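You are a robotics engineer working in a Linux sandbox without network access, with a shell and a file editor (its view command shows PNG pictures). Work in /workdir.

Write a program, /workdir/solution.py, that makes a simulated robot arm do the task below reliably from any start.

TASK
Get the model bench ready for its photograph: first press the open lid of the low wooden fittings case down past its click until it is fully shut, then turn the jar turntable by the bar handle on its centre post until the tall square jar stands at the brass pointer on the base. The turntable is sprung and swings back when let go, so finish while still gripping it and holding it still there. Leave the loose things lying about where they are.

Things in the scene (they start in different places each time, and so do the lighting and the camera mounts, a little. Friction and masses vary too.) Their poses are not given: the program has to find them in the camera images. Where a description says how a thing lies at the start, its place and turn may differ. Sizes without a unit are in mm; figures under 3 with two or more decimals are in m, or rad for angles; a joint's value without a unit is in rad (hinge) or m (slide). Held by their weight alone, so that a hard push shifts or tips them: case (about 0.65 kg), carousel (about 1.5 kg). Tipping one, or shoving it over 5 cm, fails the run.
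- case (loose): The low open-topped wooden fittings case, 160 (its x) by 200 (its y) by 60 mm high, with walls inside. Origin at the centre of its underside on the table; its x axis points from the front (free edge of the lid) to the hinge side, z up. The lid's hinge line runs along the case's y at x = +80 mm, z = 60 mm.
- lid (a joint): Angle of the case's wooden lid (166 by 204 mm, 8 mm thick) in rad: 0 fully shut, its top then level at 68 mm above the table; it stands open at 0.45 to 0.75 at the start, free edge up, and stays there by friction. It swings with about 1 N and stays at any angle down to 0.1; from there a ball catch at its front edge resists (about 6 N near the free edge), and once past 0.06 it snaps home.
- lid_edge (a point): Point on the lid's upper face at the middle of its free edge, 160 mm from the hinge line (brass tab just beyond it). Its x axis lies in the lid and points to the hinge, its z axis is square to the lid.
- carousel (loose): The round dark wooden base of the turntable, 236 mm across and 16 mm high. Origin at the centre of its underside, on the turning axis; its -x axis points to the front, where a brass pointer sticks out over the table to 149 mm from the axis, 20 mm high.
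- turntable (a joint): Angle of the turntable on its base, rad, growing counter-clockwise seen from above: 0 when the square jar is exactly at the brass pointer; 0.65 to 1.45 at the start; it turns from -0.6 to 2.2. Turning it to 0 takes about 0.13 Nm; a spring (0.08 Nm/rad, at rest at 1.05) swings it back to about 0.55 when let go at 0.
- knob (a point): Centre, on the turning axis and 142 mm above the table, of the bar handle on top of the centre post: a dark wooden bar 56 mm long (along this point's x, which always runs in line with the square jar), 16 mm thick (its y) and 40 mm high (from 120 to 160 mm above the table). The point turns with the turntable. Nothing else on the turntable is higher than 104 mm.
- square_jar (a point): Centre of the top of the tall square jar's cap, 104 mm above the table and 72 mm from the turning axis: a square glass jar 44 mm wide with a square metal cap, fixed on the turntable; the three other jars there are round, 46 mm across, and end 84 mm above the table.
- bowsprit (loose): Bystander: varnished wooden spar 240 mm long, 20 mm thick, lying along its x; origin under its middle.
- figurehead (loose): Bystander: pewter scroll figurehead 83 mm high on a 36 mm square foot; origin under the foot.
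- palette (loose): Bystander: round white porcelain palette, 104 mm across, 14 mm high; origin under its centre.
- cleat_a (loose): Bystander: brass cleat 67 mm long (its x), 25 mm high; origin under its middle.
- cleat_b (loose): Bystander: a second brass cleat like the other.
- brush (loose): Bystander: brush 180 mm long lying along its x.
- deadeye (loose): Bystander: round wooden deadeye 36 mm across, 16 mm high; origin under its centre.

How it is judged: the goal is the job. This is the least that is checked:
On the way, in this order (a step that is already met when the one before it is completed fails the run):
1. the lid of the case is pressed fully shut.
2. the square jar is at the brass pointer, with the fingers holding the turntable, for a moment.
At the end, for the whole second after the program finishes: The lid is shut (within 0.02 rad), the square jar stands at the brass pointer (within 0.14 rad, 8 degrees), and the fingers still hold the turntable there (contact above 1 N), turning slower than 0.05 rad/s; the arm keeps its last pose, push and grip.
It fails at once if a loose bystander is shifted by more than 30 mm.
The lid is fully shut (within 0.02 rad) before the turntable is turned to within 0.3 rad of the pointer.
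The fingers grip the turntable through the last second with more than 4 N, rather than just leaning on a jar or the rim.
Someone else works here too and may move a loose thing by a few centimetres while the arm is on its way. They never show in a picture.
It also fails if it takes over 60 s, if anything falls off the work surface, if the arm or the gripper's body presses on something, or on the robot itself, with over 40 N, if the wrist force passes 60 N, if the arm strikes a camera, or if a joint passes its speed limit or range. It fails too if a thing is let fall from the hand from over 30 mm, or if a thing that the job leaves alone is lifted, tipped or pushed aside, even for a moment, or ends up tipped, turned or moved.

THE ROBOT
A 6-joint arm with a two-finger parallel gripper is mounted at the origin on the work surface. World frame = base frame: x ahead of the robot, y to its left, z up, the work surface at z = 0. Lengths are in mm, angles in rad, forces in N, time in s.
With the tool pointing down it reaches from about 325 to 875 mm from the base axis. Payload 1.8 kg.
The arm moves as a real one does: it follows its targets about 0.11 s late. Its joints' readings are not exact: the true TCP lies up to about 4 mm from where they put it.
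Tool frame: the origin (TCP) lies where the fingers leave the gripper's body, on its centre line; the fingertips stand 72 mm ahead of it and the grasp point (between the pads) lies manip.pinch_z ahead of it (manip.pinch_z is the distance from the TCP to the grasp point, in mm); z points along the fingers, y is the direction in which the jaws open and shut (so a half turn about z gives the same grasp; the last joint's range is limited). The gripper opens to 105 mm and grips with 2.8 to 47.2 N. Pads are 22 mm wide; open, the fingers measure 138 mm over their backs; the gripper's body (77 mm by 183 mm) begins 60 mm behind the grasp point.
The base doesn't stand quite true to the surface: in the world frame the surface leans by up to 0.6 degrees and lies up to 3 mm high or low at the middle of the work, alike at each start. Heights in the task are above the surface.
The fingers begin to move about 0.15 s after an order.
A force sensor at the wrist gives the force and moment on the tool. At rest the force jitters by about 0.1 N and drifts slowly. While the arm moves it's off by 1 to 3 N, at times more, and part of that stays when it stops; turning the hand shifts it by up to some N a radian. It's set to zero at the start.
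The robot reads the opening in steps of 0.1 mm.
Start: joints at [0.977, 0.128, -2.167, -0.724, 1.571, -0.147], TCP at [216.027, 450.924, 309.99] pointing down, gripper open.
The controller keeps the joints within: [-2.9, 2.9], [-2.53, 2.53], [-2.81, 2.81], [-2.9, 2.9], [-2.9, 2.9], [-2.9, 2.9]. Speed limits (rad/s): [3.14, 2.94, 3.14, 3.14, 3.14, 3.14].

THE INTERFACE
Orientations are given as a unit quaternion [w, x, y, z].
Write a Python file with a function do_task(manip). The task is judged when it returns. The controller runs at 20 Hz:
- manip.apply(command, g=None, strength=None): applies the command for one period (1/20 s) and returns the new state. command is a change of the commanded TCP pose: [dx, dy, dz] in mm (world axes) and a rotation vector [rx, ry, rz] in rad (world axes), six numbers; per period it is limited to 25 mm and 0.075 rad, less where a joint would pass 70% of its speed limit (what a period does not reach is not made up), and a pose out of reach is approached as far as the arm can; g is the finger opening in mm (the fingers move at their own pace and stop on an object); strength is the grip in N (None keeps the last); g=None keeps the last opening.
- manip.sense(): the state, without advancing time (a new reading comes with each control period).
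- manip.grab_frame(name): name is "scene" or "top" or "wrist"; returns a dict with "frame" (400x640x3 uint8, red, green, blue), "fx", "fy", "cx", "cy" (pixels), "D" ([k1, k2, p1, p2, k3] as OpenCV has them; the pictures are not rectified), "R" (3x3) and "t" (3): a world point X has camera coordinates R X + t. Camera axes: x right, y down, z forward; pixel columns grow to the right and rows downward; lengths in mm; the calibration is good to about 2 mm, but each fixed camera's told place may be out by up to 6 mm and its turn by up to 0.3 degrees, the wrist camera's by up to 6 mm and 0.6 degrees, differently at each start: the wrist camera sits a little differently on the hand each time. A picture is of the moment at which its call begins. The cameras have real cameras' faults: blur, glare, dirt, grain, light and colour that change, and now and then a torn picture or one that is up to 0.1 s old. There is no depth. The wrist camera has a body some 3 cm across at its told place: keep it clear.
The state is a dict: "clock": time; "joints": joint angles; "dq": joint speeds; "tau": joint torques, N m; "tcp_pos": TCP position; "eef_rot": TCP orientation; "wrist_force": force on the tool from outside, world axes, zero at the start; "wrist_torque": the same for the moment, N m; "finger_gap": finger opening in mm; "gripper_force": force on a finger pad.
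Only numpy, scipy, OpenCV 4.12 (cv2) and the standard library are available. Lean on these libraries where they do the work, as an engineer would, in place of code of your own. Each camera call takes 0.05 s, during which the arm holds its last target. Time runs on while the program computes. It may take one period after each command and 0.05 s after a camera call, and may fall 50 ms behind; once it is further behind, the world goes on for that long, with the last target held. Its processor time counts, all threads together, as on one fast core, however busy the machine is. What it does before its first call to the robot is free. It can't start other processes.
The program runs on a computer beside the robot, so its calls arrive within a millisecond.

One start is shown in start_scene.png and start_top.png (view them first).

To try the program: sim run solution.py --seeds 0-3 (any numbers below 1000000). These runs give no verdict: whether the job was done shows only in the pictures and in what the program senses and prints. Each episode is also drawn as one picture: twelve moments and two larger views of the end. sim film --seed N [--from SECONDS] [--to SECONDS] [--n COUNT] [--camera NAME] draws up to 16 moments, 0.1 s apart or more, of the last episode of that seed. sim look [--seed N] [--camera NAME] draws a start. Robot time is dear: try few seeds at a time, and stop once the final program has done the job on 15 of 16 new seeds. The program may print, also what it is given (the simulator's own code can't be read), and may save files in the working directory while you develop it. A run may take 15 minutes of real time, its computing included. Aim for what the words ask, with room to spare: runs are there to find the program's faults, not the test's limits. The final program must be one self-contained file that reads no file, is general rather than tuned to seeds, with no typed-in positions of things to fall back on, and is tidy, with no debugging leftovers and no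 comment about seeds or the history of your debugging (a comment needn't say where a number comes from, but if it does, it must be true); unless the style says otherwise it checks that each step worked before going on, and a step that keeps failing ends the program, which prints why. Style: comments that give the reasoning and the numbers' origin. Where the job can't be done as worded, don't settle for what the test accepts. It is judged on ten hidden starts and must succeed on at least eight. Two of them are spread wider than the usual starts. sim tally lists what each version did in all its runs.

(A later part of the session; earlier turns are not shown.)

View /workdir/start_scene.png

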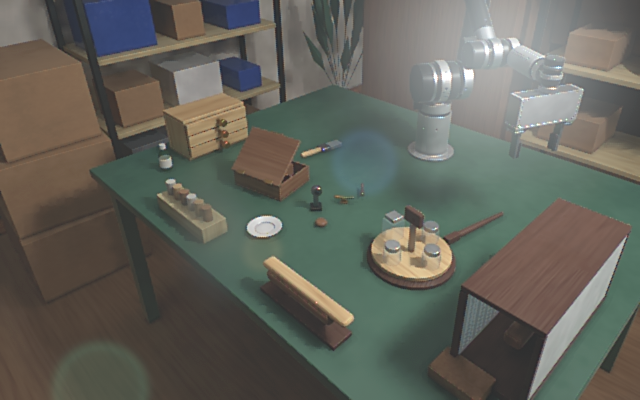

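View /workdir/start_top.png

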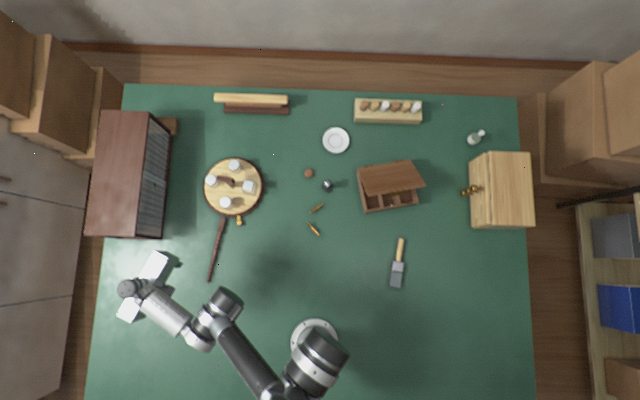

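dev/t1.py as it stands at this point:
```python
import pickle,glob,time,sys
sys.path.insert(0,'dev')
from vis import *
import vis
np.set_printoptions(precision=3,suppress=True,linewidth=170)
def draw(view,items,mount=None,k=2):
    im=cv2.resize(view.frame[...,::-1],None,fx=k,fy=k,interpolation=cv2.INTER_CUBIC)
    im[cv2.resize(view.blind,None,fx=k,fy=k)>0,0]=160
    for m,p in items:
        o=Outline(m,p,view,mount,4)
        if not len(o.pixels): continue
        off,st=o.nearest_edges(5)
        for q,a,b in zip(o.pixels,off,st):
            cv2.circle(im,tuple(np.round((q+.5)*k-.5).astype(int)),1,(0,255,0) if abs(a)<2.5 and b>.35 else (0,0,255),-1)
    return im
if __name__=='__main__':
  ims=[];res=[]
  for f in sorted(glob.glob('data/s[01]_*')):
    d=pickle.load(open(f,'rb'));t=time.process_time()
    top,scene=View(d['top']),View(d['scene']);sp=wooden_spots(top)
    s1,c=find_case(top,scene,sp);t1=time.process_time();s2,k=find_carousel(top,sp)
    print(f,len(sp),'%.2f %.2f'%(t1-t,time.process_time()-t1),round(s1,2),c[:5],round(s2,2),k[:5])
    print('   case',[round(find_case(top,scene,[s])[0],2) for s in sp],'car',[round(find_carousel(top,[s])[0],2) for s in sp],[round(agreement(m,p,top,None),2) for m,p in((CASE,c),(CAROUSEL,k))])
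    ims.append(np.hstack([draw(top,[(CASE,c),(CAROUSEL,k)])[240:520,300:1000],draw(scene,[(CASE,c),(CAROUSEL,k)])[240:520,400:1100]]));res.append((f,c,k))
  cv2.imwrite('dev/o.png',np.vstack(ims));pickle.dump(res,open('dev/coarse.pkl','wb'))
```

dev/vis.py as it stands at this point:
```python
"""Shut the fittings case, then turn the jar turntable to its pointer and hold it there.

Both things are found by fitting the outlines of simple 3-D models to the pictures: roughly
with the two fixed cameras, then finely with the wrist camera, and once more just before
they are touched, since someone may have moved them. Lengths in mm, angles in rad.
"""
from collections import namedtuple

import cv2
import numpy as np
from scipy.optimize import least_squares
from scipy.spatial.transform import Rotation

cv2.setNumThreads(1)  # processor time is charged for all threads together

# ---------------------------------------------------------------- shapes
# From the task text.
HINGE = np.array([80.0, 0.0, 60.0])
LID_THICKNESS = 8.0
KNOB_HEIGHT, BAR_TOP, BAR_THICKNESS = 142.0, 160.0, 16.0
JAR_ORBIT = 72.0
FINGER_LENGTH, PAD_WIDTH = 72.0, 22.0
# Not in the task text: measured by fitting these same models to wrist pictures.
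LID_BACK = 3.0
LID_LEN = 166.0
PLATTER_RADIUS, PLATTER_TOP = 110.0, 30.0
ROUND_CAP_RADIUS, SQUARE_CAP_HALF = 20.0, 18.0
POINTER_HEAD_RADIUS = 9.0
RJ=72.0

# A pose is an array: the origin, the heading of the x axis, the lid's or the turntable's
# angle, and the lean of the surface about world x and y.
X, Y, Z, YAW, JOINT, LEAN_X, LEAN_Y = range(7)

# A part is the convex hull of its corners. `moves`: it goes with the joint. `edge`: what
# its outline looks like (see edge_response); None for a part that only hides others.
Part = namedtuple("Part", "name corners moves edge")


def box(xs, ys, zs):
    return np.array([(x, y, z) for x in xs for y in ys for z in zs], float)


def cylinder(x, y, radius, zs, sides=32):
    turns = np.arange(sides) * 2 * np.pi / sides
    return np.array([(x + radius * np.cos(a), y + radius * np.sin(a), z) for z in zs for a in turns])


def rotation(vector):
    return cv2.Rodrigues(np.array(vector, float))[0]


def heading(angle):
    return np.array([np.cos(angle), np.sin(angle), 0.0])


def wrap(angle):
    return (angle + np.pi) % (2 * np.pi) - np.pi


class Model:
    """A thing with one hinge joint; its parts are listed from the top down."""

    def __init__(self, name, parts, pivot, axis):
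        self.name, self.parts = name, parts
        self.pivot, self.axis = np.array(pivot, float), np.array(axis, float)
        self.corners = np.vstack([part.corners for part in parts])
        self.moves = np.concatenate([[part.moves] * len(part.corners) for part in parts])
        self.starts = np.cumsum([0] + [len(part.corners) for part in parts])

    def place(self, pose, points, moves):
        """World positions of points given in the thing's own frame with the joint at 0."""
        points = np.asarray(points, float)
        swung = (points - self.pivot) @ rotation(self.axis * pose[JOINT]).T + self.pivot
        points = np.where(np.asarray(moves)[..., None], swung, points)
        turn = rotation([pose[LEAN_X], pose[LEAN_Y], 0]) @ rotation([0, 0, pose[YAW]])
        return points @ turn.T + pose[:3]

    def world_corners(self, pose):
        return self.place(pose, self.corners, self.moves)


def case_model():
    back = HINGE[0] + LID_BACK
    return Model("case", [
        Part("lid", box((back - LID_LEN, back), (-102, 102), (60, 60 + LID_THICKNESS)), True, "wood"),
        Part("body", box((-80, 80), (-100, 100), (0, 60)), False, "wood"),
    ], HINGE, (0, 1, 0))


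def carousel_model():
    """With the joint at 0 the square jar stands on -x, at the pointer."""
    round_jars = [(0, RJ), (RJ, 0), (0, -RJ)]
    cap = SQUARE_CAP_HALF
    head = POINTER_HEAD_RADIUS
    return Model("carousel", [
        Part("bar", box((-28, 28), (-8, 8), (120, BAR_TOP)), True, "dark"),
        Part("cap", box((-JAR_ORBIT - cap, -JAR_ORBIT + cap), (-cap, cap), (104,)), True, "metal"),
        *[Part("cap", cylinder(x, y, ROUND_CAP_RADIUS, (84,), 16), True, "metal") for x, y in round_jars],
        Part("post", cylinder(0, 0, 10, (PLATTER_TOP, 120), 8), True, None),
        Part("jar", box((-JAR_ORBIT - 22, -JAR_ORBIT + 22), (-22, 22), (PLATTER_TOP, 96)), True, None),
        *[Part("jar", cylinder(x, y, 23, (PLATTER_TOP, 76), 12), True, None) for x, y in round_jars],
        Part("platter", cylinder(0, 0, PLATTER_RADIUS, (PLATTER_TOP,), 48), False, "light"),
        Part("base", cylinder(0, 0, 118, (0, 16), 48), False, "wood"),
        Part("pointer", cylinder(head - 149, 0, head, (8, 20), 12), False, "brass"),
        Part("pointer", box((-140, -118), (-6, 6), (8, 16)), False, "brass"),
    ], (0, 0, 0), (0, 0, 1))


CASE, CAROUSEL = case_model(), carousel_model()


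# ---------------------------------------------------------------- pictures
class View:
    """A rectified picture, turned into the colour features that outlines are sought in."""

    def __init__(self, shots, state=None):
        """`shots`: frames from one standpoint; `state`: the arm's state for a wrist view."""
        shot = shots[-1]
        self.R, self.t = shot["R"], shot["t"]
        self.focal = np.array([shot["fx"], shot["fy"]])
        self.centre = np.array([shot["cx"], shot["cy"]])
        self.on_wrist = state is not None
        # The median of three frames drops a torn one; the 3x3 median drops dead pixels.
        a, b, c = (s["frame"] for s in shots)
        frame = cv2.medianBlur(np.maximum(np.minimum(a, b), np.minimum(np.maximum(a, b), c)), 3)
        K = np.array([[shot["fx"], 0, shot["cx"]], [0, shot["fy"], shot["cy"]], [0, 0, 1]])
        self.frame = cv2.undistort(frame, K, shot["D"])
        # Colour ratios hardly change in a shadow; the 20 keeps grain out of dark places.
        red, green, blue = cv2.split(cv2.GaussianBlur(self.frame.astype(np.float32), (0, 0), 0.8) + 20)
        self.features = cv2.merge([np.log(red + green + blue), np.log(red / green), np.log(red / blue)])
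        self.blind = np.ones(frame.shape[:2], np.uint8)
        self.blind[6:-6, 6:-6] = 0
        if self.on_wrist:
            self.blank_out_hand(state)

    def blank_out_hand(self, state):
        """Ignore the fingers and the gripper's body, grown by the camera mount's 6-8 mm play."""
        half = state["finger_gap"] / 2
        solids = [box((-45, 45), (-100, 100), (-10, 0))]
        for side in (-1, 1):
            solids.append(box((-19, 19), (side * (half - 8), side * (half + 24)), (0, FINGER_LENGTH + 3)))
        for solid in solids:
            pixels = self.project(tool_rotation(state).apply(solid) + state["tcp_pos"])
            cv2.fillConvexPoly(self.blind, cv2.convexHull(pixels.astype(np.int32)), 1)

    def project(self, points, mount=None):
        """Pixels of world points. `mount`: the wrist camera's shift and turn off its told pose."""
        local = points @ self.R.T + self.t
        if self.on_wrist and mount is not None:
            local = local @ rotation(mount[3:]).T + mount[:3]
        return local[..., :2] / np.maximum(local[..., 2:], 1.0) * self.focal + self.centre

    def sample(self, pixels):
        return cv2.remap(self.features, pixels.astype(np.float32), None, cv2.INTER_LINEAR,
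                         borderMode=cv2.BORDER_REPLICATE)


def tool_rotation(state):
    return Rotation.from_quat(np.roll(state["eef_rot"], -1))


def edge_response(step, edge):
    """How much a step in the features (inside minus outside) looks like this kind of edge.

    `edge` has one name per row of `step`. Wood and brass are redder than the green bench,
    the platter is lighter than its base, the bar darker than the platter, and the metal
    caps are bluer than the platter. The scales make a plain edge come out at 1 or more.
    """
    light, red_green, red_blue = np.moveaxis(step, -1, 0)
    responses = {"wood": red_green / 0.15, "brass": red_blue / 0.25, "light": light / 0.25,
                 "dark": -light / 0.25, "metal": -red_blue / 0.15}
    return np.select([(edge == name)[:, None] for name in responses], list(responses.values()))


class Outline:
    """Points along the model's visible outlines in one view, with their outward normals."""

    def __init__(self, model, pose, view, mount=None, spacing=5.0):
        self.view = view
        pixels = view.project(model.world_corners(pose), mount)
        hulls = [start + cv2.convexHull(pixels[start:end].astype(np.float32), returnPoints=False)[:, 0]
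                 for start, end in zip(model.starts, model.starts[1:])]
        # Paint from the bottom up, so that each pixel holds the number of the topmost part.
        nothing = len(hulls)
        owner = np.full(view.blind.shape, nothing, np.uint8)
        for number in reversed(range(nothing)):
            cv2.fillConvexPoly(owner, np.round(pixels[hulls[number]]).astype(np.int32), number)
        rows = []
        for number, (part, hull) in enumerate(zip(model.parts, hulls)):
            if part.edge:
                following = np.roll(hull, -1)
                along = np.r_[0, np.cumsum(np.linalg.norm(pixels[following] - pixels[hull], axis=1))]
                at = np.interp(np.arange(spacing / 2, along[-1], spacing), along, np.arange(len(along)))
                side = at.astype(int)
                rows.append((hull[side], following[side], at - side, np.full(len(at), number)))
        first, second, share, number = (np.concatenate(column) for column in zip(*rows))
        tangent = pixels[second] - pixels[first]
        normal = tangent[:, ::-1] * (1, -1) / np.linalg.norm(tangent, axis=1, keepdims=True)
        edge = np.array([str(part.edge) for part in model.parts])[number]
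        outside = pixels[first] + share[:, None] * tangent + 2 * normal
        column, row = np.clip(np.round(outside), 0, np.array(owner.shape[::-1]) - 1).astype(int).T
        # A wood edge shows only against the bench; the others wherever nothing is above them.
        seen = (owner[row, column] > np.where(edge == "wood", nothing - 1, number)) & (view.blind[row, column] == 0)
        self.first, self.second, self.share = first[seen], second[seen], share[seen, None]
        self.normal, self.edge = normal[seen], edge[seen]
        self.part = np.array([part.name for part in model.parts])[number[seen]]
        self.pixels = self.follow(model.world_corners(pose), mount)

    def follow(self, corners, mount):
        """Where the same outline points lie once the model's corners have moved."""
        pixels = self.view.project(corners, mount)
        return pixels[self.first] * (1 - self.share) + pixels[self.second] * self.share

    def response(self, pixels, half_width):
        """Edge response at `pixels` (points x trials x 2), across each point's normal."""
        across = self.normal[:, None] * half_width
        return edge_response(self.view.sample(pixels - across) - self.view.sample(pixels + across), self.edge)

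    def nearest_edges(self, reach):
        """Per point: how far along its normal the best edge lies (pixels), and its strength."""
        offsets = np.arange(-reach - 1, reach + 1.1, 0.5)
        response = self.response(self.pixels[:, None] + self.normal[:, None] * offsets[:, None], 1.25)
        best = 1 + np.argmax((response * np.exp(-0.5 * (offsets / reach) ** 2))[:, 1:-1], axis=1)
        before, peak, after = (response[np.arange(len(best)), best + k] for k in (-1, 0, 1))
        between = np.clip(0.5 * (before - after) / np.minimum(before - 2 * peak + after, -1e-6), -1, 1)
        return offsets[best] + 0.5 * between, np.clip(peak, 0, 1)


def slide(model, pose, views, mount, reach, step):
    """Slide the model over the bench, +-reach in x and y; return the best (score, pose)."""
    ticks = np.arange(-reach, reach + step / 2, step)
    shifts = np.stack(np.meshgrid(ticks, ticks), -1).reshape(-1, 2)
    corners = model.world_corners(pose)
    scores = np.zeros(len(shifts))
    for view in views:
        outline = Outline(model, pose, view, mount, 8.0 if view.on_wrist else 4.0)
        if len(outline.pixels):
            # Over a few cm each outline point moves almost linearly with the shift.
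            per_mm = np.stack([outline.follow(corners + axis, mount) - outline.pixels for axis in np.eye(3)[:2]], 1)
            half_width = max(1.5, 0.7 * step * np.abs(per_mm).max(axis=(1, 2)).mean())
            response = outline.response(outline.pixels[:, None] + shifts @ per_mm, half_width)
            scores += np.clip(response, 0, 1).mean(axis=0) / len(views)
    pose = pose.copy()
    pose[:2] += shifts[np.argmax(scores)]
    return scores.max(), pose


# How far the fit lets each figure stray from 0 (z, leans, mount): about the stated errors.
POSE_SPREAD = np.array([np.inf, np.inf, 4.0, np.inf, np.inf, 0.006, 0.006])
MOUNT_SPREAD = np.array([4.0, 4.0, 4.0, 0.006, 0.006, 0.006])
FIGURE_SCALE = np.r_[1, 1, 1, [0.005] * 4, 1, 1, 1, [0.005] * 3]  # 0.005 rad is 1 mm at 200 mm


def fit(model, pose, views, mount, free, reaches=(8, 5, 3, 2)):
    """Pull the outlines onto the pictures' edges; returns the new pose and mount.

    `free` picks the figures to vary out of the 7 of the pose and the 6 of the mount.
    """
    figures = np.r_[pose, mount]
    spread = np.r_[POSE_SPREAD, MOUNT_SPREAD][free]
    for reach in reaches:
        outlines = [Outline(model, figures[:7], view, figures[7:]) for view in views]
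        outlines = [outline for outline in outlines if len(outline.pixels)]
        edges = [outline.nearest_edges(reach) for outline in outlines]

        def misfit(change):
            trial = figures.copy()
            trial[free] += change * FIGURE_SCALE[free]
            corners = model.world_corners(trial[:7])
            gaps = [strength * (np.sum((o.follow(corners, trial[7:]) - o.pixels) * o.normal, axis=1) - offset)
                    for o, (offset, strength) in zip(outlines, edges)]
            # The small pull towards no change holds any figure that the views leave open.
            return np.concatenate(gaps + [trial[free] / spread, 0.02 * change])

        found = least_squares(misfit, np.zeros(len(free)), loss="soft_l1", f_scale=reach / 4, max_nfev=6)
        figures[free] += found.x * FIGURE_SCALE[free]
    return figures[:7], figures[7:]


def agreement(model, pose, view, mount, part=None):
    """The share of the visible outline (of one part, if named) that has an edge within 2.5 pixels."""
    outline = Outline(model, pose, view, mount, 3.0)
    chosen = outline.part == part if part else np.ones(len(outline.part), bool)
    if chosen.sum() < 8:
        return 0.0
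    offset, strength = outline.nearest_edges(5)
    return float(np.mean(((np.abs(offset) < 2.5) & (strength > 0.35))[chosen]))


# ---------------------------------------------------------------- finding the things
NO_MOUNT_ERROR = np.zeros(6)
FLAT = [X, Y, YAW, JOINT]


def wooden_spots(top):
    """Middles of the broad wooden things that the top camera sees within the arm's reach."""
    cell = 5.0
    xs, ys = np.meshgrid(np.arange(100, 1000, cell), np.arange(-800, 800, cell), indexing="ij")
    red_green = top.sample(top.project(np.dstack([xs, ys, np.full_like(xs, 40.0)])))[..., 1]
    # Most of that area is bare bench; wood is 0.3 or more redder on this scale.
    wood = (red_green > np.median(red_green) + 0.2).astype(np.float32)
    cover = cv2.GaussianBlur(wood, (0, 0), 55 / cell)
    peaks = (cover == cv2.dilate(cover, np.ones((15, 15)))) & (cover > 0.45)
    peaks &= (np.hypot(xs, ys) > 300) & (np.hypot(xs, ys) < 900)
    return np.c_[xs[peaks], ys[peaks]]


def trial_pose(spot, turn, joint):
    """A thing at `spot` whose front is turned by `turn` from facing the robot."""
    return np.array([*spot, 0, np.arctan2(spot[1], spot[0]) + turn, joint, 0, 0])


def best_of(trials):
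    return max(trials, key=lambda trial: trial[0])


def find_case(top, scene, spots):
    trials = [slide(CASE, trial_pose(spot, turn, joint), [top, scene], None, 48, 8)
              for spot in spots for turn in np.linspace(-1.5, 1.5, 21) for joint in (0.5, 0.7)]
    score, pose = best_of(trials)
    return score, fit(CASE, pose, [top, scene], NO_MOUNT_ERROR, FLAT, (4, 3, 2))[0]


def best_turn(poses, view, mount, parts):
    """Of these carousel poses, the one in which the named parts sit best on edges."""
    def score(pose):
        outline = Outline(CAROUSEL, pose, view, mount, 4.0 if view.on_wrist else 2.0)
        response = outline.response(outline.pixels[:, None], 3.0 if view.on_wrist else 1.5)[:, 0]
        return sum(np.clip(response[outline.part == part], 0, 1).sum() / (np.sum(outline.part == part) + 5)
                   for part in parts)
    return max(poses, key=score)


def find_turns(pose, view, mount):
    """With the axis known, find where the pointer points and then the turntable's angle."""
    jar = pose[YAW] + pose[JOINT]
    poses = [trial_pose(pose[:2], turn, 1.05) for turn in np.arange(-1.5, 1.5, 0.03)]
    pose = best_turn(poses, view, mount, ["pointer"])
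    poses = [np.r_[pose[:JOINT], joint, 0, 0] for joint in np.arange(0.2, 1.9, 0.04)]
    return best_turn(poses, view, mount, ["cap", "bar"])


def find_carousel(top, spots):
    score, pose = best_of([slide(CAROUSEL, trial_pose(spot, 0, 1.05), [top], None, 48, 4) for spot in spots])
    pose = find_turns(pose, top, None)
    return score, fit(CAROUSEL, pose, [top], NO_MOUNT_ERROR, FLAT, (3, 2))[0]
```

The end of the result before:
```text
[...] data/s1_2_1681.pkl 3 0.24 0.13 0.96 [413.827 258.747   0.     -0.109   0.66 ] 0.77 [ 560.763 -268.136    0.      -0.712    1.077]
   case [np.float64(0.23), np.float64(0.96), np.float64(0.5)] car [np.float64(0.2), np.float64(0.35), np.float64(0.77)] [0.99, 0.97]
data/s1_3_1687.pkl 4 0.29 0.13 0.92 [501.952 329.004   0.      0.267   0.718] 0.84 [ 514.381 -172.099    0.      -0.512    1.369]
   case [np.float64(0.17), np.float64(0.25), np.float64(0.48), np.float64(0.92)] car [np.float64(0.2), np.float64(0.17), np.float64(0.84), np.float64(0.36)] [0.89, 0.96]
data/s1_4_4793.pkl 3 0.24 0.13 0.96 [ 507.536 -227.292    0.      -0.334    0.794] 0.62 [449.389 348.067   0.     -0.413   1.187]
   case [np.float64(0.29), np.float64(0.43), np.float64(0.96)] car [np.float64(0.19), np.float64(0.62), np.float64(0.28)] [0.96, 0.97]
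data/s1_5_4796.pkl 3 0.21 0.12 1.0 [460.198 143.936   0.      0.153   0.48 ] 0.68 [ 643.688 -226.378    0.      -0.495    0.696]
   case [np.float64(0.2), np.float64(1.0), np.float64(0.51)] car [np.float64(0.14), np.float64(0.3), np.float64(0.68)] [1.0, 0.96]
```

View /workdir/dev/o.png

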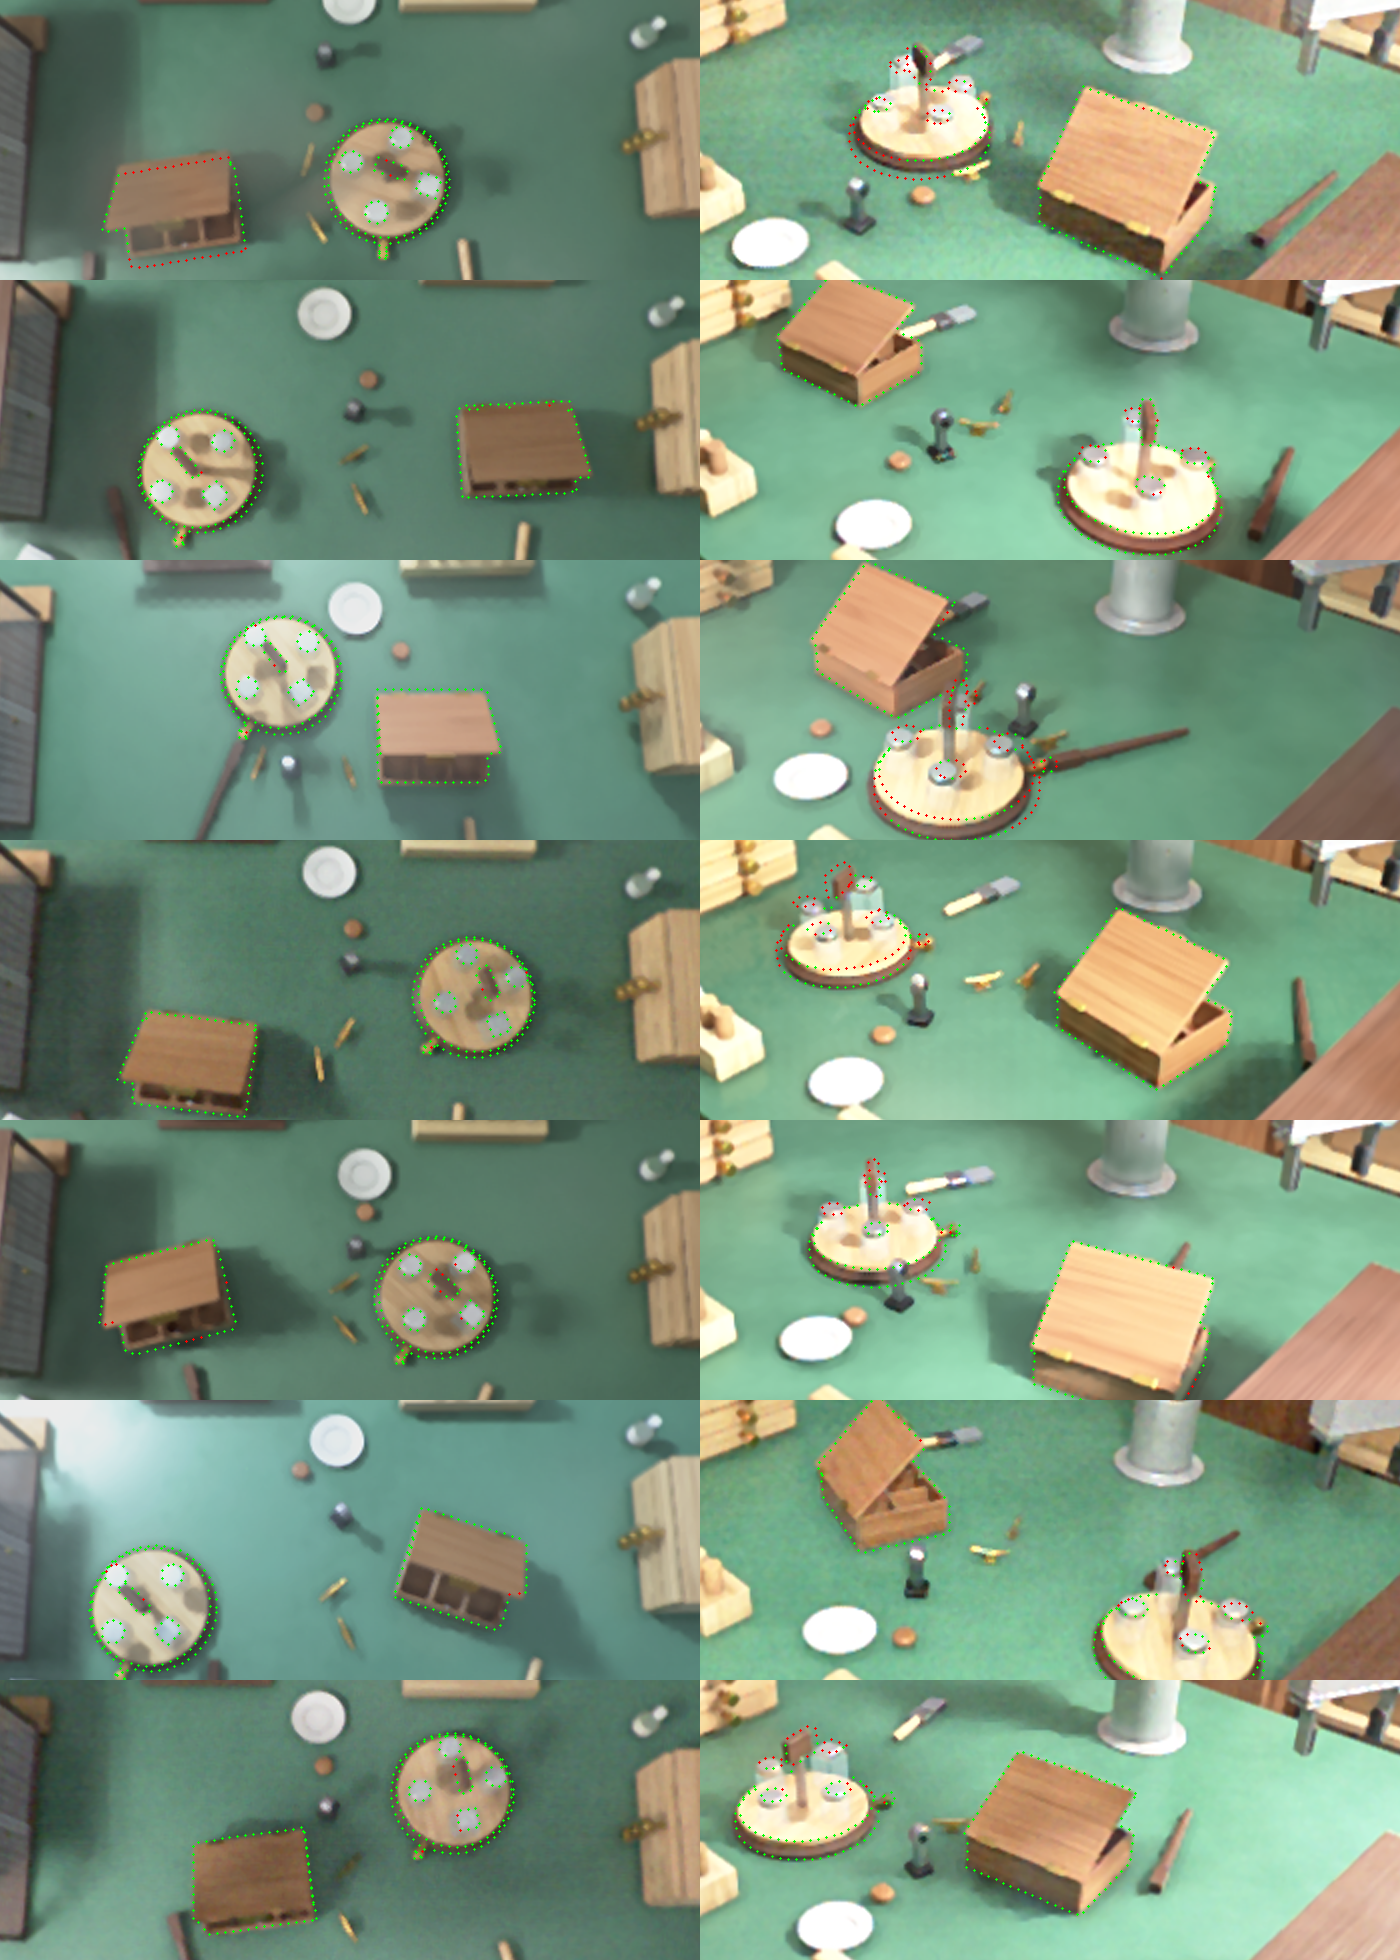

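```bash
cd /workdir; cat > dev/t2.py <<'E'
from t1 import *
res=pickle.load(open('dev/coarse.pkl','rb'))[1:]
def geomfit(make,names,pose,views,mount):
    g0=np.array([getattr(vis,n) for n in names]);x=np.r_[pose,mount,g0]
    def mk(g):
        for n,v in zip(names,g): setattr(vis,n,v)
        return make()
    sc=np.r_[FIGURE_SCALE,np.ones(len(g0))]
    for reach in (6,4,3,2,2):
        m=mk(x[13:]);O=[Outline(m,x[:7],v,x[7:13],3) for v in views];O=[o for o in O if len(o.pixels)];E=[o.nearest_edges(reach) for o in O]
        def f(c):
            t=x+c*sc;C=mk(t[13:]).world_corners(t[:7])
            return np.concatenate([s*(np.sum((o.follow(C,t[7:13])-o.pixels)*o.normal,1)-e) for o,(e,s) in zip(O,E)]+[t[:13]/np.r_[POSE_SPREAD,MOUNT_SPREAD],.02*c])
        x=x+least_squares(f,0*x,loss='soft_l1',f_scale=reach/4,max_nfev=8).x*sc
    m=mk(x[13:]);mk(g0);return m,x
ims=[]
for f,c,k in res:
    d=pickle.load(open(f,'rb'));V=[View([fr[0],fr[1],fr[1]],s) for s,fr in d['w']]
    row=[]
    for M,make,p,names in((CAROUSEL,carousel_model,k,['PLATTER_RADIUS','PLATTER_TOP','ROUND_CAP_RADIUS','SQUARE_CAP_HALF','POINTER_HEAD_RADIUS','RJ']),(CASE,case_model,c,['LID_BACK','LID_LEN'])):
        vs=[v for v in V if len(Outline(M,p,v).pixels)>40]
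        s,p=slide(M,p,vs,None,48,3);p,mt=fit(M,p,vs,np.zeros(6),list(range(13)))
        m,x=geomfit(make,names,p,vs,mt);print(M.name,len(vs),round(s,2),x[:7],x[7:13],x[13:])
        v=max(vs,key=lambda v:len(Outline(M,p,v).pixels));row.append(draw(v,[(m,x[:7])],x[7:13]))
    ims.append(np.hstack(row))
cv2.imwrite('dev/o.png',cv2.resize(np.vstack(ims[:4]),None,fx=.7,fy=.7,interpolation=cv2.INTER_AREA))
E
python3 dev/t2.py
```

View /workdir/dev/o.png

```text
carousel 2 0.87 [460.622 318.786  -1.876  -0.166   0.902   0.003  -0.001] [-1.557 20.912  5.963 -0.004  0.006  0.004] [107.271  30.576  20.069  18.      9.     71.244]
case 2 0.99 [ 500.974 -307.427   -1.008    0.079    0.489    0.003    0.001] [ 0.212  0.343  1.167 -0.001 -0.001 -0.001] [  3.903 165.802]
carousel 3 0.68 [648.782 153.252 -12.145  -0.498   1.194   0.003   0.033] [31.56  28.985  3.815  0.02  -0.011  0.04 ] [107.122  31.17   20.015  18.138   9.755  71.23 ]
case 2 0.95 [ 500.113 -169.578   -1.475    0.003    0.73     0.004    0.   ] [ 0.674  4.884  3.012 -0.006 -0.008 -0.001] [  2.677 167.451]
carousel 2 0.7 [ 563.133 -273.068   -2.089   -0.763    1.132    0.007    0.003] [ 0.25  14.252 12.018 -0.002 -0.001 -0.   ] [108.187  25.493  20.051  17.102   9.     71.165]
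case 1 1.0 [403.127 249.077   0.523  -0.099   0.711  -0.002  -0.   ] [-0.001  0.122 -0.507 -0.001  0.002  0.   ] [  3.558 166.26 ]
carousel 2 0.65 [ 524.756 -170.324   -1.971   -0.502    1.361    0.007    0.028] [ 2.055 12.433 11.544  0.018 -0.002 -0.005] [107.256  29.398  20.195  17.205   9.     70.672]
case 2 0.85 [506.467 329.855  -1.909   0.262   0.623   0.002   0.001] [ 1.197  1.018  3.049 -0.    -0.005 -0.012] [  4.625 168.156]
carousel 2 0.87 [465.252 354.537  -2.072  -0.519   1.297   0.001  -0.003] [-2.014 15.372 10.897 -0.002  0.003  0.005] [107.811  30.084  20.077  18.      9.     71.628]
case 2 0.96 [ 507.608 -228.101   -3.278   -0.336    0.761    0.006    0.   ] [-0.366 -0.423  2.98   0.    -0.003  0.   ] [  3.604 164.576]
carousel 2 0.81 [ 649.622 -215.076   -1.73    -0.492    0.694    0.035    0.002] [-0.92   4.713  4.634  0.001  0.019  0.009] [108.086  26.043  20.075  21.175   8.977  71.746]
case 2 0.93 [464.222 146.947   0.197   0.151   0.445  -0.001   0.003] [-0.753  0.866 -0.026 -0.017 -0.001  0.001] [ -0.121 164.933]
```

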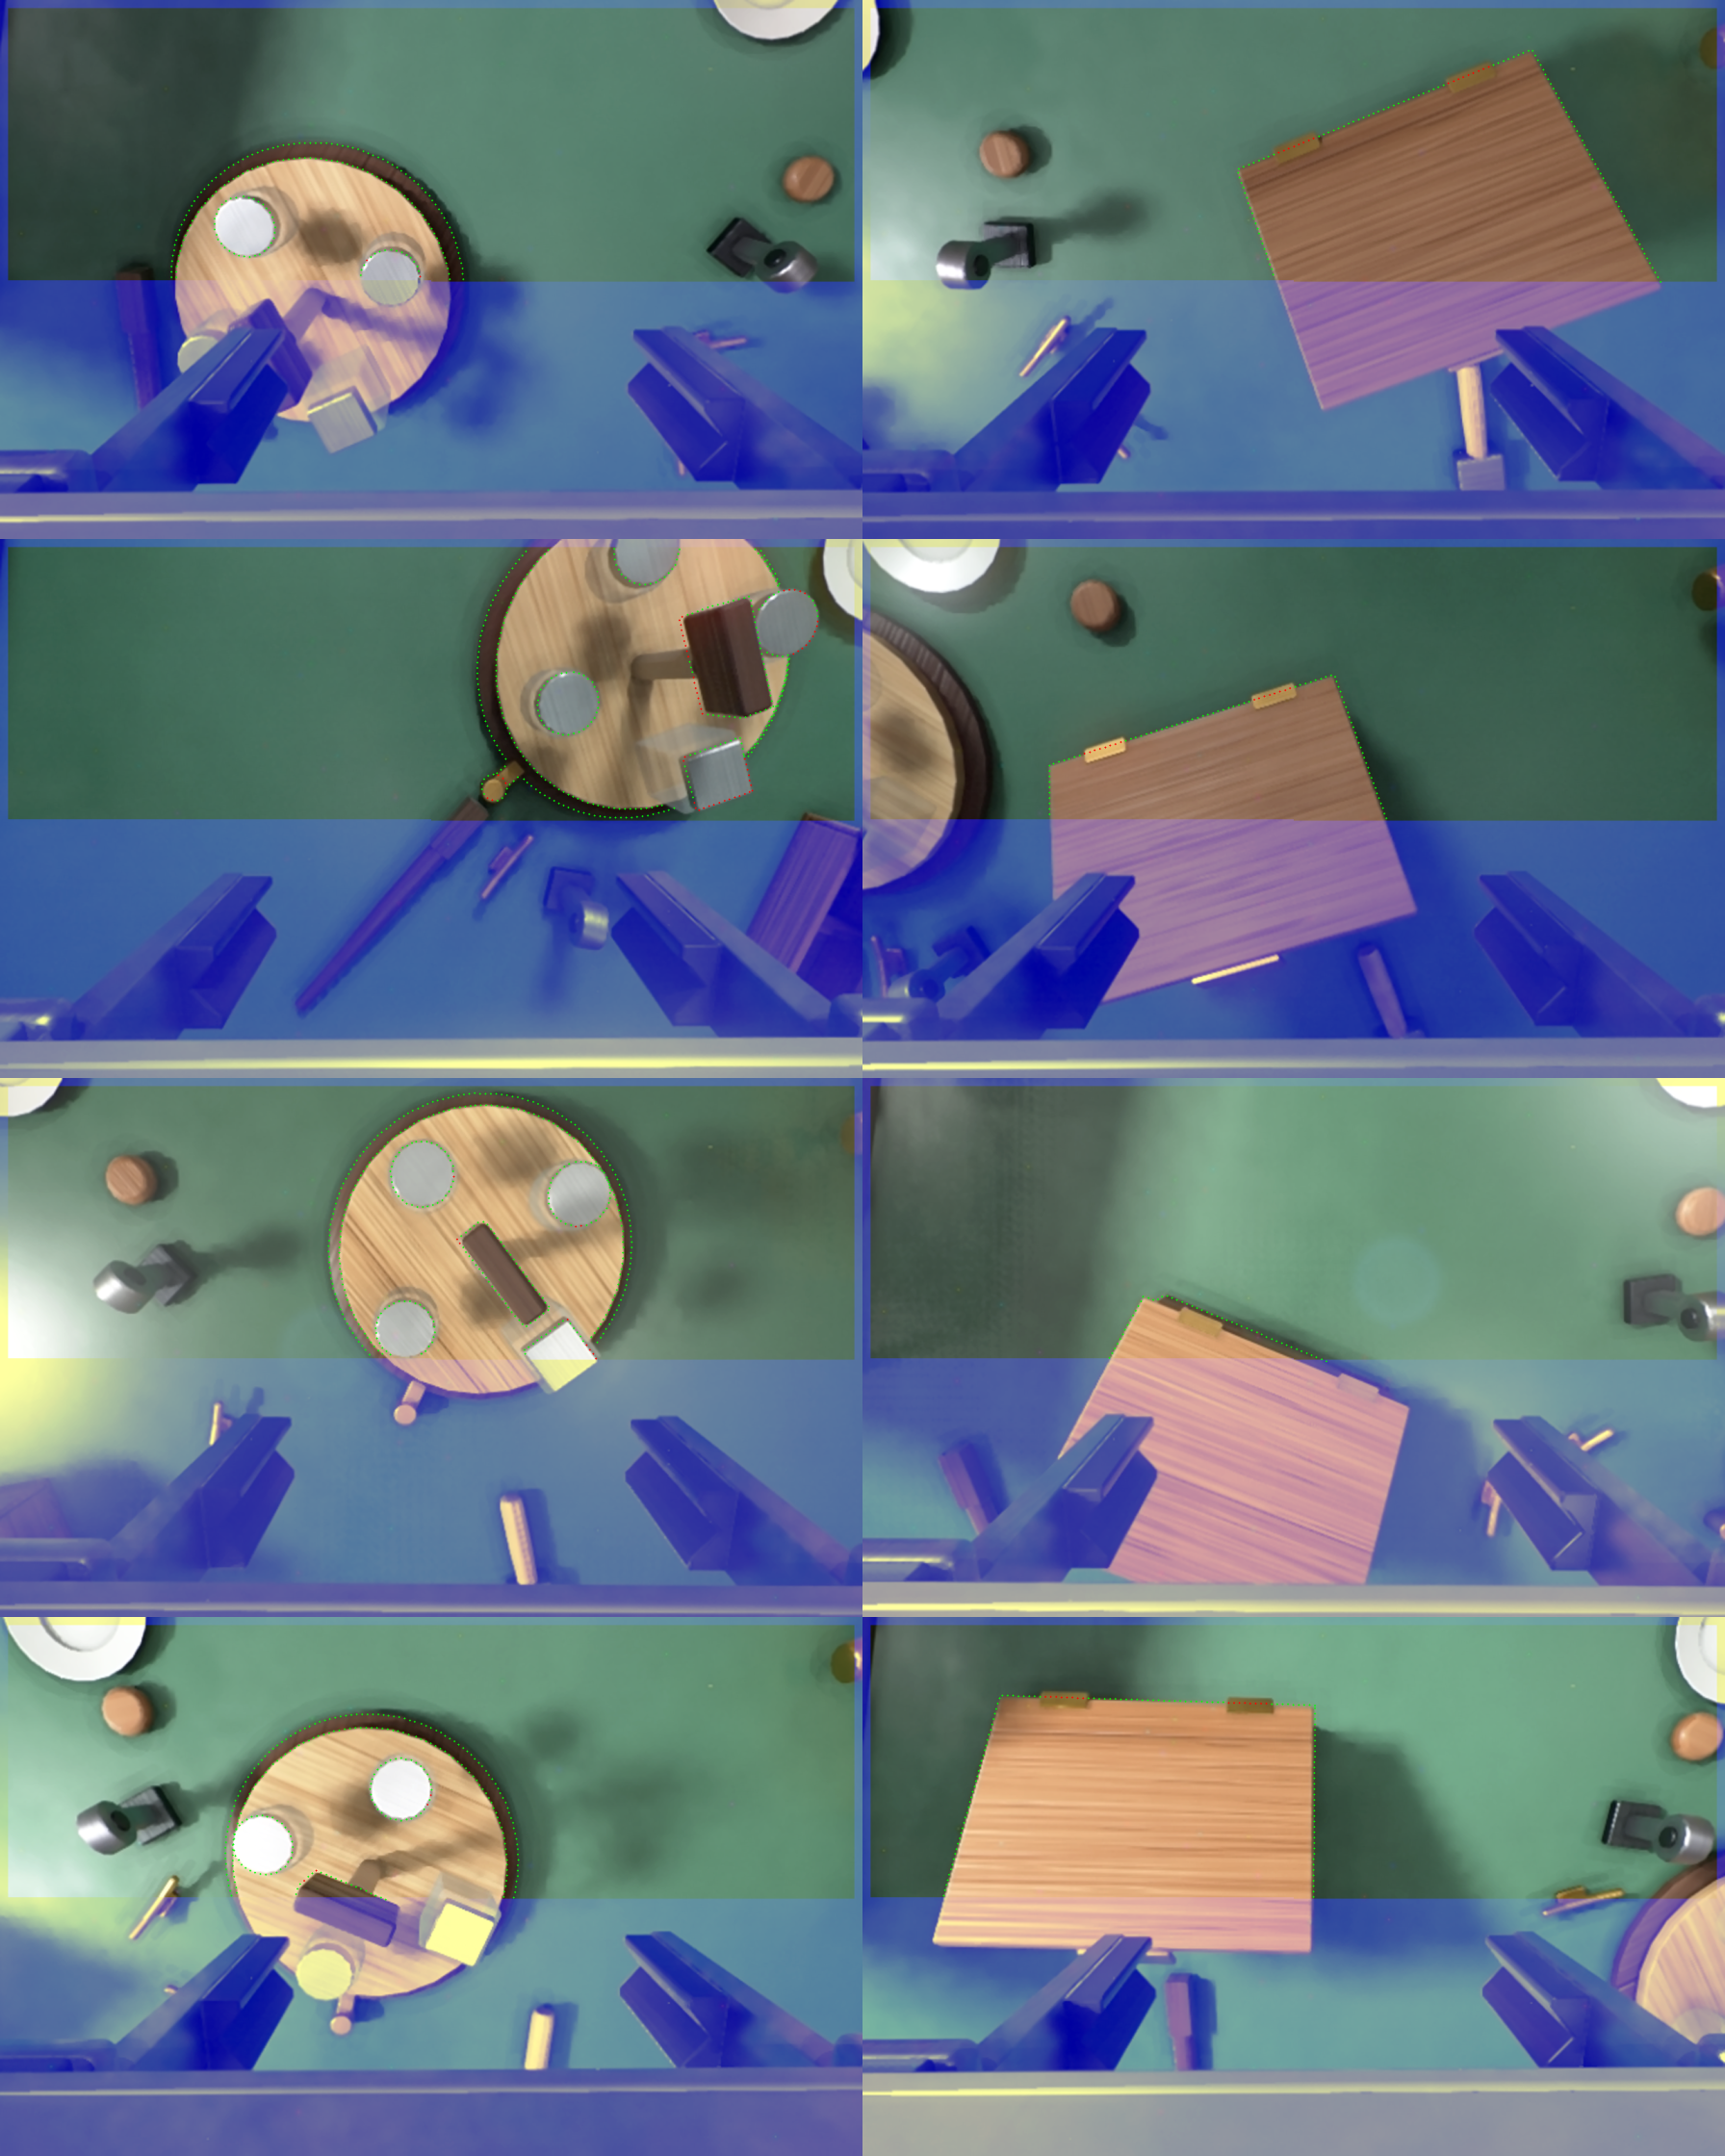

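```bash
cd /workdir; python3 - <<'E'
s=open('dev/vis.py').read()
s=s.replace("solids = [box((-45, 45), (-100, 100), (-10, 0))]","solids = [box((-40, 17), (-100, 100), (0,))]")
s=s.replace("RJ=72.0","RJ=72.0;A1=90.;A2=0.;A3=-90.;BARL=28.;BARW=8.;BARB=120.;BASER=118.;PH=140.")
s=s.replace("[(0, RJ), (RJ, 0), (0, -RJ)]","[RJ*heading(np.radians(a))[:2] for a in (A1,A2,A3)]")
s=s.replace("box((-28, 28), (-8, 8), (120, BAR_TOP))","box((-BARL, BARL), (-BARW, BARW), (BARB, BAR_TOP))").replace("cylinder(0, 0, 118,","cylinder(0, 0, BASER,").replace("cylinder(head - 149,","cylinder(-PH,")
open('dev/vis.py','w').write(s)
s=open('dev/t2.py').read()
s=s.replace("'RJ']","'RJ','A1','A2','A3','BARL','BARW','BARB','BASER','PH']").replace("[t[:13]/np.r_[POSE_SPREAD,MOUNT_SPREAD],","[t[:13]/np.r_[POSE_SPREAD,MOUNT_SPREAD]/3]*36+[").replace("p,mt=fit(M,p,vs,np.zeros(6),list(range(13)))","p,mt=fit(M,p,vs,np.zeros(6),FLAT)").replace("x[7:13],x[13:])","x[7:13],'\\n     ',x[13:].round(1))")
open('dev/t2.py','w').write(s)
E
python3 dev/t2.py
```

View /workdir/dev/o.png

```text
carousel 2 0.8 [444.831 311.404   1.98   -0.246   0.969   0.002  -0.001] [ 0.557  3.052 -1.279 -0.002 -0.001 -0.002] 
      [105.1  30.9  19.6  19.1   9.   70.1  90.    0.3 -89.1  26.5   7.1 120.6 115.6 140. ]
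case 2 0.99 [ 500.619 -307.363   -0.971    0.08     0.487    0.002    0.   ] [ 0.317  0.144  1.035 -0.001 -0.001 -0.001] 
      [  4.  166.3]
carousel 3 0.68 [637.404 117.333  -0.637  -0.533   1.189  -0.002   0.006] [ 2.654  0.831  0.925 -0.006 -0.008  0.001] 
      [105.5  30.9  19.7  17.9  10.3  69.9  90.5  -0.1 -89.7  26.7   7.3 123.5 116.1 139.4]
case 2 0.93 [ 495.387 -168.313   -0.371    0.005    0.71     0.001    0.   ] [-0.82   1.609  0.777 -0.003 -0.003  0.001] 
      [  2.8 165.6]
carousel 2 0.65 [ 546.06  -269.365   -0.714   -0.73     1.119    0.005    0.003] [-0.901 -1.947  0.284 -0.003 -0.003  0.   ] 
      [105.8  26.2  19.5  18.7   9.7  69.4  88.8  -1.  -91.   26.7   7.2 132.6 115.3 139.2]
case 2 0.91 [404.321 249.407  -0.204  -0.103   0.652  -0.      0.   ] [-0.28   1.05   0.468 -0.001 -0.001  0.   ] 
      [  3.9 166.5]
carousel 2 0.52 [ 516.039 -168.888   -3.545   -0.507    1.367    0.008    0.007] [ 0.845 -5.055  2.347 -0.003 -0.001 -0.003] 
      [105.6  29.9  19.8  17.6   9.3  69.7  90.3   0.2 -89.6  26.7   7.2 121.6 116.3 139.7]
case 2 0.82 [511.38  334.865  -2.517   0.27    0.619   0.005   0.003] [ 2.671  3.807  3.815 -0.005 -0.    -0.007] 
      [  2.  165.6]
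carousel 2 0.77 [452.27  348.317  -1.345  -0.204   0.98    0.002   0.001] [-0.484  0.68   1.566 -0.002 -0.     0.001] 
      [105.7  30.2  19.7  18.8   9.   70.   89.2  -0.1 -90.3  27.3   6.7 122.1 115.8 140. ]
case 2 0.96 [ 508.282 -228.708   -3.34    -0.336    0.761    0.002   -0.   ] [-0.151 -0.268  3.375  0.    -0.003 -0.   ] 
      [  3.1 165.6]
carousel 2 0.81 [ 643.848 -222.664   -0.179   -0.5      0.698    0.008    0.007] [ 1.02  -0.77  -0.009 -0.007 -0.002 -0.003] 
      [106.8  26.2  19.9  20.7   9.2  70.4  90.2   0.  -91.   25.2   7.6 130.3 116.5 140.5]
case 2 0.94 [462.86  146.95    0.668   0.149   0.469   0.001   0.001] [-0.67   4.685  0.22  -0.005 -0.001 -0.   ] 
      [  0.9 191. ]
```

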